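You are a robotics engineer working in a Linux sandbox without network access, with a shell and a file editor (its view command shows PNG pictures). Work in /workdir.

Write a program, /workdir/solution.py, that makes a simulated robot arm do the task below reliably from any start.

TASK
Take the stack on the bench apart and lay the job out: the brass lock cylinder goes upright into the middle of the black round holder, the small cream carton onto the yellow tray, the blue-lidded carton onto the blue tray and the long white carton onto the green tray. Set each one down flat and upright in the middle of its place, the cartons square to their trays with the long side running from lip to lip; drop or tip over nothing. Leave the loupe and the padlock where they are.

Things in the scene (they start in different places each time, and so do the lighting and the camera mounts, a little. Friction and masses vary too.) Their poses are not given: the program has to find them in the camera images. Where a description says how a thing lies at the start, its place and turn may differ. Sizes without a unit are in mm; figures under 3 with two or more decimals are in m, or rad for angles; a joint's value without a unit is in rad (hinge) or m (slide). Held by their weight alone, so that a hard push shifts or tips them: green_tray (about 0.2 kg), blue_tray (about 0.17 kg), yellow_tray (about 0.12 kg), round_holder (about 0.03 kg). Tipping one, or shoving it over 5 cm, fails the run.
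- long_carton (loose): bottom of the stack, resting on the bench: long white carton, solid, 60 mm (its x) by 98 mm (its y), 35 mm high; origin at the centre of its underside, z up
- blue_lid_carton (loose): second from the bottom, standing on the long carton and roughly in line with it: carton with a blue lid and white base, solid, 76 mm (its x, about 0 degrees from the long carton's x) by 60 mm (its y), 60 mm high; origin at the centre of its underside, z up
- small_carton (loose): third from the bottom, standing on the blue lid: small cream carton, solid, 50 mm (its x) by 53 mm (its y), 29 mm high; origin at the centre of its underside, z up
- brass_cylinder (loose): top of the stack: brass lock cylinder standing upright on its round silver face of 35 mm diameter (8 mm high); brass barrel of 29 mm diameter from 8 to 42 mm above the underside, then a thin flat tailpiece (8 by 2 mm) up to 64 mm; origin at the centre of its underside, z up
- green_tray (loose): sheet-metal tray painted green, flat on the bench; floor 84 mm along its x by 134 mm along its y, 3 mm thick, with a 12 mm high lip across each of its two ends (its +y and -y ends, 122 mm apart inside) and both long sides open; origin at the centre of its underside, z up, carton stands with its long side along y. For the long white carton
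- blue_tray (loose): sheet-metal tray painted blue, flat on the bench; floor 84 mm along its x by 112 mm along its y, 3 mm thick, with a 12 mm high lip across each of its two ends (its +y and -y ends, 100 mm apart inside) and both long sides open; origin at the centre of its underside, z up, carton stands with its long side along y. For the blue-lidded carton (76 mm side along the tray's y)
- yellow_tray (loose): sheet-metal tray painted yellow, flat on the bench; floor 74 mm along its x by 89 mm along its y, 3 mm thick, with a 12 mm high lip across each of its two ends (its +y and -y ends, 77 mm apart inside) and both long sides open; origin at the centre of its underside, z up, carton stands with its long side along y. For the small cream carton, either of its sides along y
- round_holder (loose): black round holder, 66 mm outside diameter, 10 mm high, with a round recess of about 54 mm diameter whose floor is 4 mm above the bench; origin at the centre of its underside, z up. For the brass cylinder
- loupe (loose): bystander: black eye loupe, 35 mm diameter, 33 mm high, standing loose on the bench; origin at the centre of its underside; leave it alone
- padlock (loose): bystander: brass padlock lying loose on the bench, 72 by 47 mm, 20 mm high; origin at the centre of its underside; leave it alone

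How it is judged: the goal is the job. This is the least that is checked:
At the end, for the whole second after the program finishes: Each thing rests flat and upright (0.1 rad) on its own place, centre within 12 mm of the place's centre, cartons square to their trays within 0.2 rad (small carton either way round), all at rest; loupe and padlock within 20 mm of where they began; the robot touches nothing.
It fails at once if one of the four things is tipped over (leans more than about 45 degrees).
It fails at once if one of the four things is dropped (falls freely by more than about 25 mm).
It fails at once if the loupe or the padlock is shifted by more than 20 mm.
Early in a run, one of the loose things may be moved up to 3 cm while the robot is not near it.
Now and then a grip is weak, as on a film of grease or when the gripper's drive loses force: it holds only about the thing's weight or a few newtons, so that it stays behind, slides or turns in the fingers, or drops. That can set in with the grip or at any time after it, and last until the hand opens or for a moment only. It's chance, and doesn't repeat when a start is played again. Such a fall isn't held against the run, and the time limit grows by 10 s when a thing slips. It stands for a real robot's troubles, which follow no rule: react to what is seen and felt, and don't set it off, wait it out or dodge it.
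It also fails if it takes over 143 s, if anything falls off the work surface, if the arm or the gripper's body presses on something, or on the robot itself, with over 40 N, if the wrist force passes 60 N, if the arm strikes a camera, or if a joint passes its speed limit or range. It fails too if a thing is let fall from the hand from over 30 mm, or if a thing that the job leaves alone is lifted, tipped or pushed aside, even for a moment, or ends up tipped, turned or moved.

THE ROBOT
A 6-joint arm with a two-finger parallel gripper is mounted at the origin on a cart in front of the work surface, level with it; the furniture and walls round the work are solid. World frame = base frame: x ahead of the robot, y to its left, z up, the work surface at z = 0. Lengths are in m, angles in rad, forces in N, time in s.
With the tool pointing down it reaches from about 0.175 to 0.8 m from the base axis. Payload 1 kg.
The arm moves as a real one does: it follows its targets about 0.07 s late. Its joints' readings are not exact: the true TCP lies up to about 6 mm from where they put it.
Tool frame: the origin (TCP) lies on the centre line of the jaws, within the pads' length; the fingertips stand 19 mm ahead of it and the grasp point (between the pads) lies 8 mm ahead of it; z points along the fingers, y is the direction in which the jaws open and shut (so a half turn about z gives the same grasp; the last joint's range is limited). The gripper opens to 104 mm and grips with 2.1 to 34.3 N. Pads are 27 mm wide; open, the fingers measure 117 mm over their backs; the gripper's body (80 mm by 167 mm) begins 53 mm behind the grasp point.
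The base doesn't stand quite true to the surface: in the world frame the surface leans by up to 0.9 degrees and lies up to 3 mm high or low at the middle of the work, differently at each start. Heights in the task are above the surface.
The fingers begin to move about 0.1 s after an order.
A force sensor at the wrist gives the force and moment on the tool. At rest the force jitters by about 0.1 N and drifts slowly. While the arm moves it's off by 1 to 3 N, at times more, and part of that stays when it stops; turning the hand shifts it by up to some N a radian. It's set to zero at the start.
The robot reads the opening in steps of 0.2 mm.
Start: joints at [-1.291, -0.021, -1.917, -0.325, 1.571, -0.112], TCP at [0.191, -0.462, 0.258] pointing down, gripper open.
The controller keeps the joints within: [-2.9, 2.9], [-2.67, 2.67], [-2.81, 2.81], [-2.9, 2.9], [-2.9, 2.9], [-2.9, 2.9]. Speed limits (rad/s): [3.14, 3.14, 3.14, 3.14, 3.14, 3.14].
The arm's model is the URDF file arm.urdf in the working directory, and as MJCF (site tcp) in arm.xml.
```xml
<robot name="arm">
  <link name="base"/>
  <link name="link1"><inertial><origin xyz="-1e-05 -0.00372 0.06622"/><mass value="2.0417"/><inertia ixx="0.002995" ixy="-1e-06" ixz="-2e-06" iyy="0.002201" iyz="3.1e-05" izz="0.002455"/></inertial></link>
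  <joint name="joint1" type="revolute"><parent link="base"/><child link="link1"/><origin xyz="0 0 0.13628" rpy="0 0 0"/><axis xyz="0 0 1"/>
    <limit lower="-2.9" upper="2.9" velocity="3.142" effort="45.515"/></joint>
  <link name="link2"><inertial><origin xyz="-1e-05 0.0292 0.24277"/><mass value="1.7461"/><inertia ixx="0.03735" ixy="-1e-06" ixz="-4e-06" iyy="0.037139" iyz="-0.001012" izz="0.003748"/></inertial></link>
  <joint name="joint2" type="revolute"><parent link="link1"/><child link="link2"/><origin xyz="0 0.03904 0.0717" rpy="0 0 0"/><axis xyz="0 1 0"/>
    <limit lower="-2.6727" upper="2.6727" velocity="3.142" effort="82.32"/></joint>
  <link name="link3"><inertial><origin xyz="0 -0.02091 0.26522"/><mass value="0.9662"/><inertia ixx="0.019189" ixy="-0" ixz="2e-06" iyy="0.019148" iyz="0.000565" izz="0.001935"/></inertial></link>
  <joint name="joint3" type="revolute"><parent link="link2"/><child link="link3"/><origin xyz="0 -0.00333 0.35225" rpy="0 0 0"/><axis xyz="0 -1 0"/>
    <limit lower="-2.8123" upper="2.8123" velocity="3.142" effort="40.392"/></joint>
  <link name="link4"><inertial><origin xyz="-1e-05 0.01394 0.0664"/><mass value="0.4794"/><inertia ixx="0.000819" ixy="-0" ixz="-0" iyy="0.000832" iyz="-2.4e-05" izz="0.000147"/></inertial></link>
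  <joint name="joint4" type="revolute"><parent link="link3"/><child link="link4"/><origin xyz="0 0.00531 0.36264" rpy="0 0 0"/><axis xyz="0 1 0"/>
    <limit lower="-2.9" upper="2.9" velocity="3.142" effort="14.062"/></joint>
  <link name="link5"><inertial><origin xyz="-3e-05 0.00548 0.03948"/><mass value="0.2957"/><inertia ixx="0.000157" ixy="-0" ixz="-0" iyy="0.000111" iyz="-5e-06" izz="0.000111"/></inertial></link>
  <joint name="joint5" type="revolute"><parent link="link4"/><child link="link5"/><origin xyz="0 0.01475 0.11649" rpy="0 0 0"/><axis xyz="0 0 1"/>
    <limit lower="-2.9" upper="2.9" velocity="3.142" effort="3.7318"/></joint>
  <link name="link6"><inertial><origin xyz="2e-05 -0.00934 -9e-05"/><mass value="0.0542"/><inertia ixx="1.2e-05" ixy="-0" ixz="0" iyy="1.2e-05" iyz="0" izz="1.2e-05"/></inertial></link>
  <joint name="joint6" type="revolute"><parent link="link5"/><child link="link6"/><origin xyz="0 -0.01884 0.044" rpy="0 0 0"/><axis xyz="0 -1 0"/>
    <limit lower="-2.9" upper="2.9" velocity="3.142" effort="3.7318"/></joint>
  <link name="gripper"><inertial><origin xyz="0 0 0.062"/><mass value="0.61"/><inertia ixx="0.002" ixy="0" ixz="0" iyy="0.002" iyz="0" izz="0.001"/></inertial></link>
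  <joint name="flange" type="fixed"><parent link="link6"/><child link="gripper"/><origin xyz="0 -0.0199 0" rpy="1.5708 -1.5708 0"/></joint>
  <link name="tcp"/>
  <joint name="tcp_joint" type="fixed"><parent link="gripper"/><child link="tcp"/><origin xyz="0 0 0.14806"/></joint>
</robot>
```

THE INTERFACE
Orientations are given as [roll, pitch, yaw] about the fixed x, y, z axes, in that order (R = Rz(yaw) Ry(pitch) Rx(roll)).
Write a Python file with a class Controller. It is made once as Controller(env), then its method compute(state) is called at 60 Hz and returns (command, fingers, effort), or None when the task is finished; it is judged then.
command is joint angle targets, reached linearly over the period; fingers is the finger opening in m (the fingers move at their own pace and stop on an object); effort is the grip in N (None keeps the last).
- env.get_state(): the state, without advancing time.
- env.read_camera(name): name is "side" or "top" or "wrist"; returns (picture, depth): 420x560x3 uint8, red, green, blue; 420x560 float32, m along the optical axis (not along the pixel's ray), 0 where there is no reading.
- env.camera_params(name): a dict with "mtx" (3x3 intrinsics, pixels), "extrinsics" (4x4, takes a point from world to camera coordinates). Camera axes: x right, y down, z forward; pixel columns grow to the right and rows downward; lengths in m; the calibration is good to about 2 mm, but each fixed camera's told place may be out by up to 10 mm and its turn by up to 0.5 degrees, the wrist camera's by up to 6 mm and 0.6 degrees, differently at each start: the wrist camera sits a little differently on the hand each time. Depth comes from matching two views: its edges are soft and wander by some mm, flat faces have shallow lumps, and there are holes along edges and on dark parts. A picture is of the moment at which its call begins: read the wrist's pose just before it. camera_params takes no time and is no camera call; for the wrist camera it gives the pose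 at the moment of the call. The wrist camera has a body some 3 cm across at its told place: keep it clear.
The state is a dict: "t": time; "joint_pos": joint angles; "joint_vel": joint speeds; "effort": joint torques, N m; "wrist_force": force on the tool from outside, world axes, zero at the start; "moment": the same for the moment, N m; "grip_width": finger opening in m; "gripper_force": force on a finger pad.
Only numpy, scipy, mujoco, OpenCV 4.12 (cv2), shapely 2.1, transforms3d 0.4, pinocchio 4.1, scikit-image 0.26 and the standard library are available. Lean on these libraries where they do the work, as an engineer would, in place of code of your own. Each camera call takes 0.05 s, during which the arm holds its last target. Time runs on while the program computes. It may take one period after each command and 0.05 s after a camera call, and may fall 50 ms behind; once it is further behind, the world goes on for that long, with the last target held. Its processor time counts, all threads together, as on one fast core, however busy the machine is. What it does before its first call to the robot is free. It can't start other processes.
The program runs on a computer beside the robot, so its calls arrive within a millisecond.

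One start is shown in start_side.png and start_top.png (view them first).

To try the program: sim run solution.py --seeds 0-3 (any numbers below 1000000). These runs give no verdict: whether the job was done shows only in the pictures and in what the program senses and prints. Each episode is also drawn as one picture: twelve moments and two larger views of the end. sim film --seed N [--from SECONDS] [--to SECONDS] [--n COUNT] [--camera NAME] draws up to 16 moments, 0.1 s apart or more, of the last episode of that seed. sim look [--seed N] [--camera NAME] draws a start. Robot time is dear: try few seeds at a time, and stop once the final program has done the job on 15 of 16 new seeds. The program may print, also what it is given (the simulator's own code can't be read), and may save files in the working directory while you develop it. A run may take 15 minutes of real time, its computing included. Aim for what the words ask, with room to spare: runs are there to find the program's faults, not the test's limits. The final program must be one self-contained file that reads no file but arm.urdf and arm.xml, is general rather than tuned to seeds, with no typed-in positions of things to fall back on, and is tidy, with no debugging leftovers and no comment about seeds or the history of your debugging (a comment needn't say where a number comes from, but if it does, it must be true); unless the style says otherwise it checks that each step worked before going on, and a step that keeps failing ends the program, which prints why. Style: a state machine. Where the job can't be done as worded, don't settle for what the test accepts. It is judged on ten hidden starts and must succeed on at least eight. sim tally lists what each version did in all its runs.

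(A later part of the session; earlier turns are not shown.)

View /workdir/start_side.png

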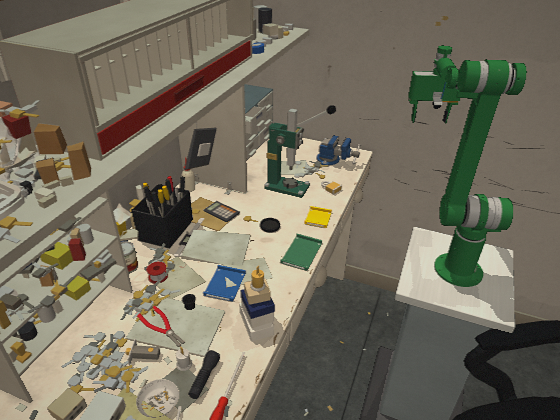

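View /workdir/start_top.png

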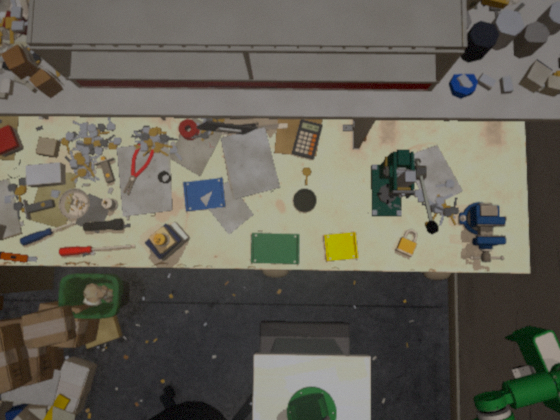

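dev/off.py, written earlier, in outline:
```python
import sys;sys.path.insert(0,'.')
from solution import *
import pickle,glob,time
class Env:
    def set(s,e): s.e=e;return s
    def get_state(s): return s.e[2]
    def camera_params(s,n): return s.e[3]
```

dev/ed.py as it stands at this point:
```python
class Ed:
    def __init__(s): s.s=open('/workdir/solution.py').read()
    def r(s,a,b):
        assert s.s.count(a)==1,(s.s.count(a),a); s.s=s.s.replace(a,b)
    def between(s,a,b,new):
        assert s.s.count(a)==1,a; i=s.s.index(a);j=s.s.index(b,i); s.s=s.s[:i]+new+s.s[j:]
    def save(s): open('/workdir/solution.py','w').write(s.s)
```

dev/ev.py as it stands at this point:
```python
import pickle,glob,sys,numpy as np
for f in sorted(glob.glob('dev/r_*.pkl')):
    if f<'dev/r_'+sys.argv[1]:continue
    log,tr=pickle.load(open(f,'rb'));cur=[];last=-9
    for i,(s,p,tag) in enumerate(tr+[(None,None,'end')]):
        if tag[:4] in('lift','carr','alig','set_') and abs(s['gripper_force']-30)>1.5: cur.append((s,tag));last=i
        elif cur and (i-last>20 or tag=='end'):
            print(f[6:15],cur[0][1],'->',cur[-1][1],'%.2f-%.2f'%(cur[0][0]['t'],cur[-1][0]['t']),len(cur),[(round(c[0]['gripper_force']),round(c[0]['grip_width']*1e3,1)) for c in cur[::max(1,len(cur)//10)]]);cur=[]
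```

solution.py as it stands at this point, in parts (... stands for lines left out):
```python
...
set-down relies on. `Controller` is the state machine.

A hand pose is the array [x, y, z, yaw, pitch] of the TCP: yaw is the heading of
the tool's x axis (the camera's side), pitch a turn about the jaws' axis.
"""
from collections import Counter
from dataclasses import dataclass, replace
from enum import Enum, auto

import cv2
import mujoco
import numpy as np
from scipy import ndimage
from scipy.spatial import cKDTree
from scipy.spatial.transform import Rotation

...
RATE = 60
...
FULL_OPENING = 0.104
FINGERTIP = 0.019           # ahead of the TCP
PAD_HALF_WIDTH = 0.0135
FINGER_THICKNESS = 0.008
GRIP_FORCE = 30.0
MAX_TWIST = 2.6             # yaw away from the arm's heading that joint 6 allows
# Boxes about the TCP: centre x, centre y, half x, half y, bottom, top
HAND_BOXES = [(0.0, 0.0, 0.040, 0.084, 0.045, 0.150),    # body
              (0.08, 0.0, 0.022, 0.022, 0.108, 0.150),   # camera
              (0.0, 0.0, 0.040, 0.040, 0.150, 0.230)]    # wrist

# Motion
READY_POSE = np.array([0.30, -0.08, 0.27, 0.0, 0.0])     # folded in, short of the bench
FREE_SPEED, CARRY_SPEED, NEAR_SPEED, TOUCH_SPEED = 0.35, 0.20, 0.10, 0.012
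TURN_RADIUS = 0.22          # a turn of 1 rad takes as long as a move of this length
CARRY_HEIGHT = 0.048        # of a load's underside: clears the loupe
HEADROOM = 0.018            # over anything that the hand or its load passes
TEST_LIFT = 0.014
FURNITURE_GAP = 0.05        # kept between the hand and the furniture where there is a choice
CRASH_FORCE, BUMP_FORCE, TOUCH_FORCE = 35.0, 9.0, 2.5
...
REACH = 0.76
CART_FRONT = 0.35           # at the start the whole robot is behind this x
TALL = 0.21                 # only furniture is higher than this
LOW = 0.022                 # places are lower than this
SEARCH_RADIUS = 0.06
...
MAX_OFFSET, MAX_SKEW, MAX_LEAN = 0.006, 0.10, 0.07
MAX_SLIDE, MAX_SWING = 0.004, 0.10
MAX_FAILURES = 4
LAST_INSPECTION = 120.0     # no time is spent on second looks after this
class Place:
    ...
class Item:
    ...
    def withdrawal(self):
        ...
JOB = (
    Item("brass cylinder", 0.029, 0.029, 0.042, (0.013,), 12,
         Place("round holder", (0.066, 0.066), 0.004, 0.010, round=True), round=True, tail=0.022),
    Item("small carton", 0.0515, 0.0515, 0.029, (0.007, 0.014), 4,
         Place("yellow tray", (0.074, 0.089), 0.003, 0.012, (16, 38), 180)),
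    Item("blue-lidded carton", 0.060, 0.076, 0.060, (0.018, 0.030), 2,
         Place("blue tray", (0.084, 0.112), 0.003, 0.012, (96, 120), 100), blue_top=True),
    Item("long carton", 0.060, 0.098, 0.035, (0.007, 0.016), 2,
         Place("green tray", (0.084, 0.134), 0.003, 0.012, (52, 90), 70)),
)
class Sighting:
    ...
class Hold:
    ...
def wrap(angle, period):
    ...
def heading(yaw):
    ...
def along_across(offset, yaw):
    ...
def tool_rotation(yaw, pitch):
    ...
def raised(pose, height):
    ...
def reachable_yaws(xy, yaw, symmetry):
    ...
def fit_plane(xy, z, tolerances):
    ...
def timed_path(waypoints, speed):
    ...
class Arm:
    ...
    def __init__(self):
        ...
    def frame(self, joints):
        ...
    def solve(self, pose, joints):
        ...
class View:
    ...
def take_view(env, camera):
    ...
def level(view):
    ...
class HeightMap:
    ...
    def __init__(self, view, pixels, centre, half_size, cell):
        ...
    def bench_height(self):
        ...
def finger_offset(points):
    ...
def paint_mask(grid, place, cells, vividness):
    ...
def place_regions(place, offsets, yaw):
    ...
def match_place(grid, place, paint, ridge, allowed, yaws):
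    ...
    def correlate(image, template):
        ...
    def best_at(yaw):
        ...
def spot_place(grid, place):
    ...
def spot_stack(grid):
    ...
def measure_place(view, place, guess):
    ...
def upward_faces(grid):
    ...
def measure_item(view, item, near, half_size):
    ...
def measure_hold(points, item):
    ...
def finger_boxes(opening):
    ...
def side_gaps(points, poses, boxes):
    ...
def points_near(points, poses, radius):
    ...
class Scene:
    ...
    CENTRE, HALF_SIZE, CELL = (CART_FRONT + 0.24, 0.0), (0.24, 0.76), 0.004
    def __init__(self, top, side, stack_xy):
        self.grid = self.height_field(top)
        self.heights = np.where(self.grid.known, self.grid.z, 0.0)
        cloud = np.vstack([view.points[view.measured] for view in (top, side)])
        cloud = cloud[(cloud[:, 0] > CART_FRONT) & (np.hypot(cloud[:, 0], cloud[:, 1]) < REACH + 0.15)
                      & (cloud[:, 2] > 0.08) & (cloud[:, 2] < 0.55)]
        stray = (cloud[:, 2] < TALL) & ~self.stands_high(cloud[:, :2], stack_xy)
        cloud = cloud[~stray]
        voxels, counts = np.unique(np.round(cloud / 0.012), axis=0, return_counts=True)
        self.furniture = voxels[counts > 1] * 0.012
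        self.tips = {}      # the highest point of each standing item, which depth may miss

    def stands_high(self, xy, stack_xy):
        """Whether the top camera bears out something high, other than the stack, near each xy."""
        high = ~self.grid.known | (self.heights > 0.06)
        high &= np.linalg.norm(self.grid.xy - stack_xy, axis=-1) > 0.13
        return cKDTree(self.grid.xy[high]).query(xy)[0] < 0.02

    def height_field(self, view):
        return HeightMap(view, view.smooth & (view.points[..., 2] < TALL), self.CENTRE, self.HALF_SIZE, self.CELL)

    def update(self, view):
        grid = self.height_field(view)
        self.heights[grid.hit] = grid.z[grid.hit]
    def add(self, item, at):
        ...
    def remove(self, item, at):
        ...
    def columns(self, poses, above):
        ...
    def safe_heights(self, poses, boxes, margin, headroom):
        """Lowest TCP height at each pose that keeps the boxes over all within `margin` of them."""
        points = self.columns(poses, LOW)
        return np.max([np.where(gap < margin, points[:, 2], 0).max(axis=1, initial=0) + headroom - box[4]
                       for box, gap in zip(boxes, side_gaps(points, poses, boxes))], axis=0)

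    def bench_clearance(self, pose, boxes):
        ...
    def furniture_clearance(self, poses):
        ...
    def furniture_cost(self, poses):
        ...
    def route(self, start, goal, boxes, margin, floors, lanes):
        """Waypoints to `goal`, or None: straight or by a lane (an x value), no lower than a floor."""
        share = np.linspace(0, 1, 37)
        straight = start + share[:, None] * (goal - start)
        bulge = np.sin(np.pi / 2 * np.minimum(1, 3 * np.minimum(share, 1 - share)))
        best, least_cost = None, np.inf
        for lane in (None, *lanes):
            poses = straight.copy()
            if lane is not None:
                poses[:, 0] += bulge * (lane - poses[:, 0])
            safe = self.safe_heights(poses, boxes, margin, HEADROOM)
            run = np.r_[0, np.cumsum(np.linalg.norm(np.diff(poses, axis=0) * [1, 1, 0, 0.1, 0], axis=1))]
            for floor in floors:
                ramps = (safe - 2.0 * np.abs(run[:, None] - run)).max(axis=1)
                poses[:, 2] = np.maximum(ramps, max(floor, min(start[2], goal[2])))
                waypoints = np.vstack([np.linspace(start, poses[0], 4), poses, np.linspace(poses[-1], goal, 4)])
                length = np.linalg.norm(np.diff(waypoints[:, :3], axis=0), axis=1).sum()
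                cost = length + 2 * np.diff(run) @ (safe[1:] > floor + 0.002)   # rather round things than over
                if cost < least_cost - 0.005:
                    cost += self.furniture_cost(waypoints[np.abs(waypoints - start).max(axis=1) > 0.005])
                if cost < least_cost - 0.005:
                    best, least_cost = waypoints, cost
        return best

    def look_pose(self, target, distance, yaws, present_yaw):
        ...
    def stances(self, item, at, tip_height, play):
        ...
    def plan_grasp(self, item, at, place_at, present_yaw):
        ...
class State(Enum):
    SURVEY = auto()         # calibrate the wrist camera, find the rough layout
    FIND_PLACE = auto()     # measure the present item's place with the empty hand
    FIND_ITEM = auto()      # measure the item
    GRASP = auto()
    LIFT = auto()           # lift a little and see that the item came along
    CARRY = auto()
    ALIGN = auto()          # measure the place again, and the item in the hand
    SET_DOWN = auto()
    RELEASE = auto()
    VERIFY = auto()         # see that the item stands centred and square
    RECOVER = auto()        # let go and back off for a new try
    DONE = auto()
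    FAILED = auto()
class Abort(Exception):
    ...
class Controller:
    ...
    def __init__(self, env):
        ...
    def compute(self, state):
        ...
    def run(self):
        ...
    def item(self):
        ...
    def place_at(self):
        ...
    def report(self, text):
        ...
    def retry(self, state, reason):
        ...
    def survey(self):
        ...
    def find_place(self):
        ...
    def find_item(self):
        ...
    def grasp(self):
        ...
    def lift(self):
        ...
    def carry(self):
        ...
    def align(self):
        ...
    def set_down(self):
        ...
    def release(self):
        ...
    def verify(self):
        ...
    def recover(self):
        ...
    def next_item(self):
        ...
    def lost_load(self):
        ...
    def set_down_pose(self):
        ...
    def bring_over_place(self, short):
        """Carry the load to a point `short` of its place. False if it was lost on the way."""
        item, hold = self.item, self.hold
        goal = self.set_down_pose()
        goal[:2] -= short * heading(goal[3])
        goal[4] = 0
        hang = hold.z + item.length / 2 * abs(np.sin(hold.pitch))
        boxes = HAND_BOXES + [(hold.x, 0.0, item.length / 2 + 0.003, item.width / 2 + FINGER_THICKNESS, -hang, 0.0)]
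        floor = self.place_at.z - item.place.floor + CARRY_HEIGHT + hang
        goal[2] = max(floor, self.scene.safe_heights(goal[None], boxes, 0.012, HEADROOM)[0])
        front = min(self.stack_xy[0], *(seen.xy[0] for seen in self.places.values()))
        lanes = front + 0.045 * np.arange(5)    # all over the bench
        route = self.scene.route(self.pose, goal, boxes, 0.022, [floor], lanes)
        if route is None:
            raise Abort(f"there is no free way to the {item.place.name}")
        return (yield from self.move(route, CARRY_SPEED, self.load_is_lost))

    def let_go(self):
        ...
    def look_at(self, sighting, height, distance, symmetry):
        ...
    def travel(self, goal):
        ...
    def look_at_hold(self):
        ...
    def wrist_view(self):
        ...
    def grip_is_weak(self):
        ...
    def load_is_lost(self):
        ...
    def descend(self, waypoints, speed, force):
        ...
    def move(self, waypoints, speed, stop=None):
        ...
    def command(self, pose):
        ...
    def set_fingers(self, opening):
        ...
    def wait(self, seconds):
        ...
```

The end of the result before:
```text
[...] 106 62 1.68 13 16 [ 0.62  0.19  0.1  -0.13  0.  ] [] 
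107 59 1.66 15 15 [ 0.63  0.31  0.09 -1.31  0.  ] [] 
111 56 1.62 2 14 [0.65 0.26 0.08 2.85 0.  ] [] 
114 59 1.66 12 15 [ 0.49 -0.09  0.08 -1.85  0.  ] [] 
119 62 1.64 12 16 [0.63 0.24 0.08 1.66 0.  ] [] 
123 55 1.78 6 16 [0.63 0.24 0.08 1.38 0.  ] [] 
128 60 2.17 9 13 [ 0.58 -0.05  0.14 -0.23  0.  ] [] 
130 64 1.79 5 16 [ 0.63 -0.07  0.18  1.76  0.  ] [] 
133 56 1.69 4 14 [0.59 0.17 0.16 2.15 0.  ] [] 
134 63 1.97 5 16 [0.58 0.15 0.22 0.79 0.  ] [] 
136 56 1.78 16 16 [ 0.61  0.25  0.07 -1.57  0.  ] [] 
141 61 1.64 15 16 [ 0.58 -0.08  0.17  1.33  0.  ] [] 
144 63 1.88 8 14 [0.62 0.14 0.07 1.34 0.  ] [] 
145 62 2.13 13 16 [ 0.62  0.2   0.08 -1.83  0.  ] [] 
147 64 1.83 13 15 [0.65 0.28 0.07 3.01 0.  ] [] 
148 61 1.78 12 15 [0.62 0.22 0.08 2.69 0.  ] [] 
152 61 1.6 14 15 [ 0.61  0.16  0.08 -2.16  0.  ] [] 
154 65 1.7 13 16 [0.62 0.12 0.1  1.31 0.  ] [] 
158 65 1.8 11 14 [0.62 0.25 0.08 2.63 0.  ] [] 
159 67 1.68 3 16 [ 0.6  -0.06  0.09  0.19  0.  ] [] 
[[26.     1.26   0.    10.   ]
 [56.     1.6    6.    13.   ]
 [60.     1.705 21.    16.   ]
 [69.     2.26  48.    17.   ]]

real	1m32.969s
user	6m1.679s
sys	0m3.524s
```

```bash
cd /workdir; cat > dev/fu2.py <<'E'
import sys;sys.path[:0]=['.','dev']
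from off import *
out=[]
for f in sorted(glob.glob('dev/r_*.pkl'))[:10]:
    log,tr=pickle.load(open(f,'rb'));env=Env()
    top,side=[level(take_view(env.set(e),'')) for e in log[1:3]]
    st=spot_stack(HeightMap(top, top.points[..., 2] < 0.4, Scene.CENTRE, Scene.HALF_SIZE, 0.003));sc=Scene(top,side,st.xy)
    F=sc.furniture;F=F[F[:,2]<.4];F=F[np.argsort(-F[:,2])]
    o=np.zeros((380,900,3),np.uint8)
    for p in F:
        c=cv2.applyColorMap(np.uint8([[(p[2]-.06)/.34*255]]),cv2.COLORMAP_TURBO)[0,0].tolist();cv2.circle(o,(int((.55-p[1])*1000),int((.8-p[0])*1000)),5,c,-1)
    for x in (.5,.6,.7):cv2.line(o,(0,int((.8-x)*1000)),(900,int((.8-x)*1000)),(90,90,90))
    for y in (-.2,-.1,0,.2,.4):cv2.line(o,(int((.55-y)*1000),0),(int((.55-y)*1000),380),(90,90,90));cv2.putText(o,str(y),(int((.55-y)*1000),370),0,.5,(255,255,255))
    out.append(o)
    P=np.array([p for _,p,_ in tr])[::4];fc=np.concatenate([sc.furniture_clearance(P[i:i+20]) for i in range(0,len(P),20)]);print(f,fc.min().round(3),P[fc.argmin()])
cv2.imwrite('dev/o.png',np.vstack([np.hstack(out[i:i+2]) for i in range(0,10,2)]))
E
python3 dev/fu2.py
```

View /workdir/dev/o.png

```text
dev/r_216078762.pkl 0.017 [ 0.61    0.3207  0.1459 -1.5708  0.    ]
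dev/r_216085742.pkl 0.005 [ 0.5556 -0.0723  0.0908  1.2251  0.    ]
dev/r_216337680.pkl 0.021 [ 0.4873 -0.0935  0.0804  1.1623  0.    ]
dev/r_216339995.pkl 0.004 [ 0.5782  0.07    0.2633 -0.      0.    ]
dev/r_216343685.pkl 0.013 [ 0.5891  0.2979  0.1543 -1.3613  0.    ]
dev/r_216351330.pkl 0.014 [ 0.6267  0.3256  0.1358 -1.3614  0.    ]
dev/r_216407030.pkl -0.005 [0.6123 0.2283 0.1519 1.3387 0.    ]
dev/r_216434345.pkl 0.021 [ 0.583   0.3039  0.1569 -1.3614  0.    ]
dev/r_216434454.pkl 0.009 [0.6021 0.3389 0.1609 1.3553 0.    ]
dev/r_216440520.pkl 0.015 [ 0.5939  0.1117  0.1742 -0.9597  0.    ]
```

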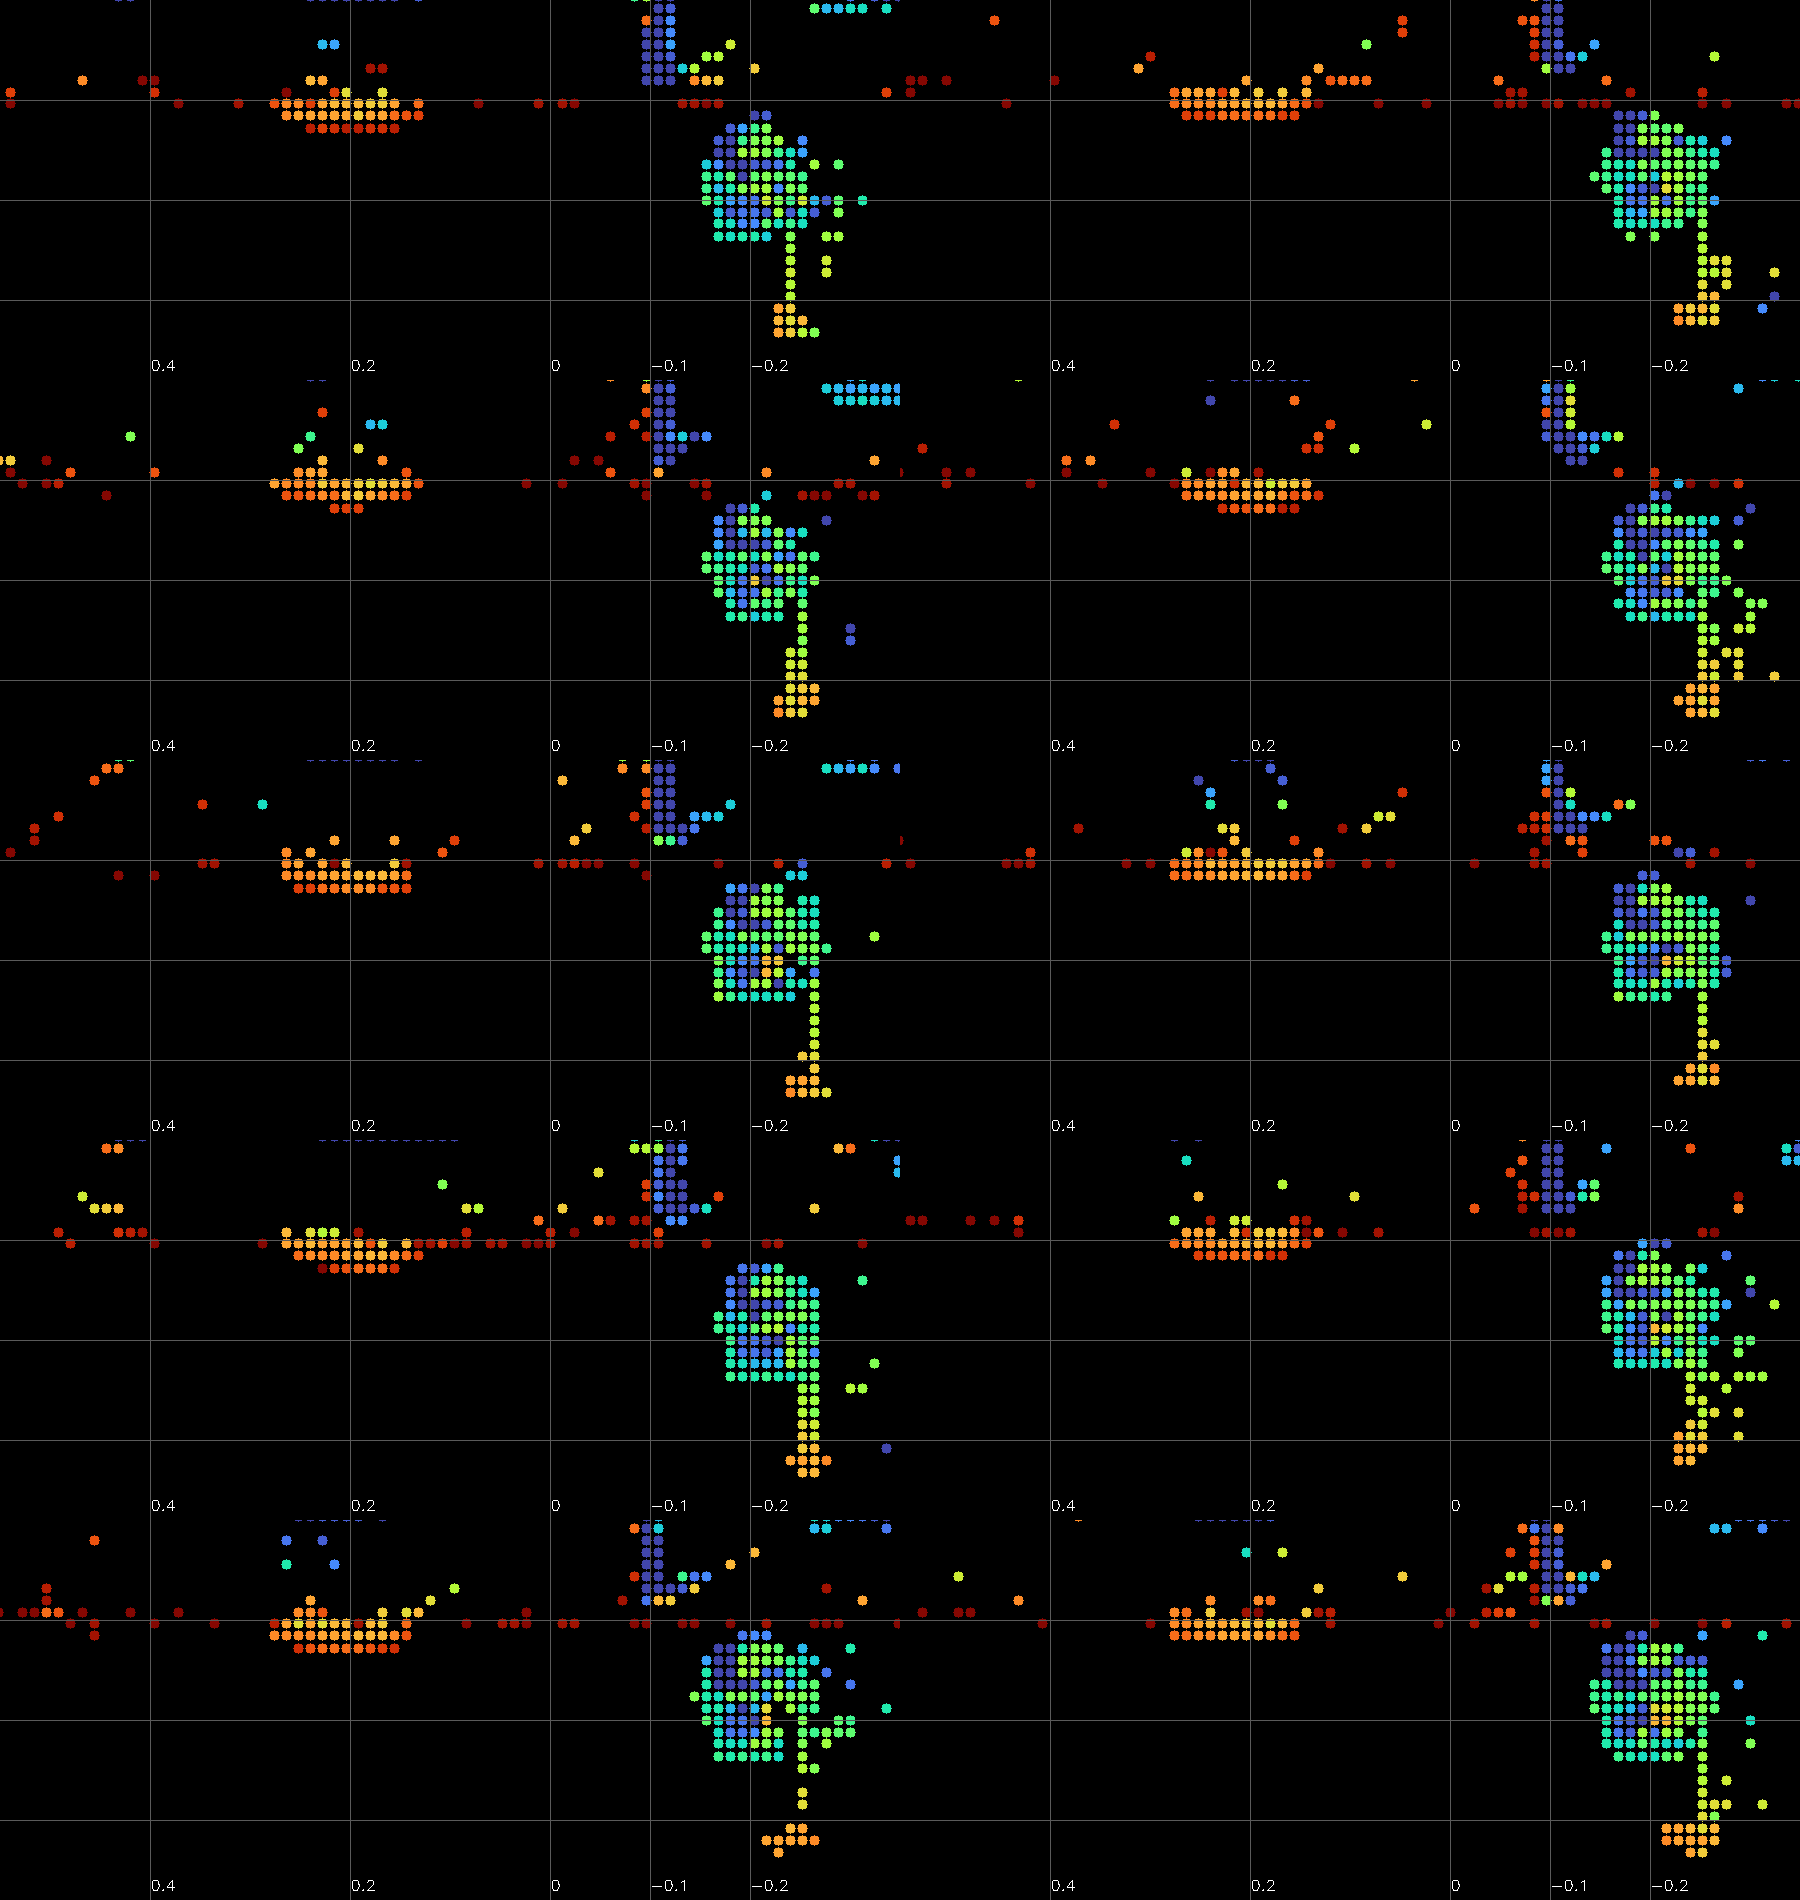

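```bash
cd /workdir/dev; python3 - <<'E'
from ed import Ed
e=Ed()
e.between("        stray = (cloud","        self.tips = {}",'''        cloud = cloud[(cloud[:, 2] > TALL) | (np.linalg.norm(cloud[:, :2] - stack_xy, axis=1) > 0.10)]
        voxels, counts = np.unique(np.round(cloud / 0.012), axis=0, return_counts=True)
        voxels = voxels[counts > 1]
        solid = cKDTree(voxels).query_ball_point(voxels, 2.1, return_length=True) > 3
        self.furniture = voxels[solid] * 0.012
''')
e.between("    def stands_high","    def height_field","")
e.r("(0.0, 0.0, 0.040, 0.040, 0.150, 0.230)","(0.0, 0.0, 0.030, 0.030, 0.150, 0.230)")
e.r("""straight or by a lane (an x value), no lower than a floor.\"\"\"
""","""straight or by a lane (an x value), no lower than a floor.

        A detour may also swing out along the bench, which makes room to turn the hand.
        \"\"\"
""")
e.r("""        for lane in (None, *lanes):
""","""        for lane, swing in ((None, 0.0), *product(lanes, (0.0, -0.06 * np.sign(straight[:, 1].mean() - 0.1)))):
""".replace("-0.06 * np.sign(straight[:, 1].mean() - 0.1)","0.06, -0.06"))
e.r("""                poses[:, 0] += bulge * (lane - poses[:, 0])
""","""                poses[:, 0] += bulge * (lane - poses[:, 0])
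                poses[:, 1] += bulge * swing
            if np.linalg.norm(np.diff(poses[:, :3], axis=0), axis=1).sum() > least_cost:
                continue
""")
e.r("from enum import Enum, auto\n","from enum import Enum, auto\nfrom itertools import product\n")
e.r("""        points = self.columns(poses, LOW)
""","""        points = self.columns(poses, LOW)
        points = points[np.argsort(-points[:, 2])]      # keep the highest of every few cells
        patches = np.floor(points[:, :2] / (2 * self.CELL)) @ [1000, 1]
        points = points[np.unique(patches, return_index=True)[1]]
""")
e.r("boxes, 0.022, [floor]","boxes, 0.025, [floor]")
e.r("boxes, 0.012, HEADROOM","boxes, 0.015, HEADROOM")
e.save()
E
cd ..; sed -i 's/r\[3\]<18/r[3]<9/' dev/mock.py; time python3 dev/mock.py 160
cat > dev/inj.py <<'E'

_Logged=Controller
class Controller(_Logged):
    n=0;done=()
    def compute(s,st):
        r=super().compute(st);tag=s.env.tag
        if r and tag.startswith('carry') and tag not in s.done:
            s.n+=1;k={'brass':100,'small':75,'blue-':60,'long ':70}[tag[6:]]
            if s.n==k:print('INJECT',tag,st['t'],s.pose)
            if s.n>k+14:s.done+=(tag,);s.n=0
            elif s.n>=k:return r[0],s.held_width+.004,r[2]
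        return r
E
cat solution.py dev/hook.py dev/inj.py > dev/injected.py; sim run dev/injected.py --seeds 8
```

```text
phantoms 0 []
phantoms 0 []
phantoms 0 []
phantoms 0 []
phantoms 0 []
phantoms 0 []
phantoms 0 []
phantoms 0 []
phantoms 0 []
phantoms 0 []
13 66 2.03 5 16 [ 0.64 -0.09  0.18  1.83  0.  ] [] 
15 67 1.89 6 13 [ 0.52 -0.1   0.07 -0.39  0.  ] [] 
16 69 2.2 3 16 [ 0.51 -0.1   0.18  0.96  0.  ] [] 
35 26 1.82 25 16 [ 0.58 -0.08  0.19  1.45  0.  ] ['[  21.3 s] small carton: there is no room for the hand; trying again', '[  24.6 s] small carton: there is no room for the hand; trying again', '[  25.6 s] small carton: there is no room for the hand; trying again', '[  26.5 s] giving up on the small carton: there is no room for the hand, 4 times', '[  26.5 s] job NOT done'] [[0.43, 0.32], [0.45, 0.14], [0.56, 0.18], [0.63, 0.42], [0.58, -0.08]]
44 61 1.91 7 16 [ 0.55 -0.09  0.17  1.3   0.  ] [] 
60 65 2.13 1 16 [ 0.64 -0.07  0.18  1.75  0.  ] [] 
62 64 1.87 1 16 [0.59 0.25 0.16 0.04 0.  ] [] 
72 59 1.66 19 8 [0.62 0.19 0.1  0.39 0.  ] [] 
83 47 1.58 44 16 [ 0.45 -0.09  0.19  1.39  0.  ] ['[  46.9 s] stopping: there is no free way to the green tray', '[  46.9 s] job NOT done'] [[0.6, 0.32], [0.5, 0.41], [0.5, 0.26], [0.52, -0.11], [0.49, 0.1]]
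84 61 1.91 7 13 [ 0.57  0.18  0.13 -0.02  0.  ] [] 
103 61 1.71 7 13 [ 0.53 -0.13  0.13  1.87  0.  ] [] 
130 64 1.81 5 16 [ 0.63 -0.07  0.18  1.76  0.  ] [] 
133 56 1.69 4 14 [0.59 0.17 0.14 2.15 0.  ] [] 
134 65 1.88 5 15 [0.58 0.15 0.22 0.79 0.  ] [] 
159 63 1.96 3 16 [ 0.6  -0.06  0.09  0.19  0.  ] [] 
[[26.     1.3    1.     8.   ]
 [57.     1.589 10.    13.   ]
 [60.     1.81  25.    16.   ]
 [70.     2.26  47.    17.   ]]
seed 8: stopped at 95.93 s: the program stopped with an error, or used up its computing time (95.93 s, 5.68 s of it while the program computed)
  peaks (forces smoothed over 0.04 s; joint_speed as a share of its limit): {'wrist_N': 10.32, 'joint_speed': 0.52}
  printed:
    Traceback (most recent call last):
      File "/workdir/dev/injected.py", line 988, in compute
        r=super().compute(st);tag=s.env.tag
      File "/workdir/dev/injected.py", line 981, in compute
        _pk.dump((s.env.log,s.tr),open(f+'.pkl','wb'));open(f+'.txt','w').write('\n'.join(s.ev)+'\n')
        ~~~~~~~~^^^^^^^^^^^^^^^^^^^^^^^^^^^^^^^^^^^^^^
    OSError: [Errno 27] File too large
    INJECT carry:brass 11.9333 [ 0.4472  0.06    0.0808 -0.      0.    ]
    [  12.4 s] brass cylinder: it slipped out of the hand; trying again
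    [  23.6 s] brass cylinder on the round holder: 2.3 mm off centre, 0.00 rad off square, leaning 0.01 rad
    INJECT carry:small 32.7083 [ 0.5458  0.132   0.0748 -1.1972  0.    ]
    [  33.1 s] small carton: it slipped out of the hand; trying again
    [  35.4 s] small carton: it has moved; trying again
    [  46.9 s] small carton on the yellow tray: 1.3 mm off centre, 0.00 rad off square, leaning 0.01 rad
    INJECT carry:blue- 55.0167 [0.5785 0.2322 0.091  1.7201 0.    ]
    [  55.5 s] blue-lidded carton: it slipped out of the hand; trying again
    [  67.8 s] blue-lidded carton on the blue tray: 1.4 mm off centre, 0.02 rad off square, leaning 0.01 rad
    INJECT carry:long  75.925 [0.4921 0.222  0.0746 1.7329 0.    ]
    [  76.4 s] long carton: it slipped out of the hand; trying again
    [  80.0 s] long carton: it is not to be seen standing upright; trying again
    [  90.5 s] long carton on the green tray: 1.3 mm off centre, 0.01 rad off square, leaning 0.01 rad
    [  92.1 s] blue-lidded carton on the blue tray: 1.0 mm off centre, 0.01 rad off square, leaning 0.00 rad
    [  94.2 s] small carton on the yellow tray: 0.7 mm off centre, 0.01 rad off square, leaning 0.01 rad
    [  95.9 s] brass cylinder on the round holder: 1.3 mm off centre, 0.00 rad off square, leaning 0.00 rad
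    [  95.9 s] job done
    /workdir/dev/r_217552454
seed 8 drawn, picture: /workdir/pics/film_14_8.png
1 run

real	1m33.644s
user	6m3.652s
sys	0m3.182s
```

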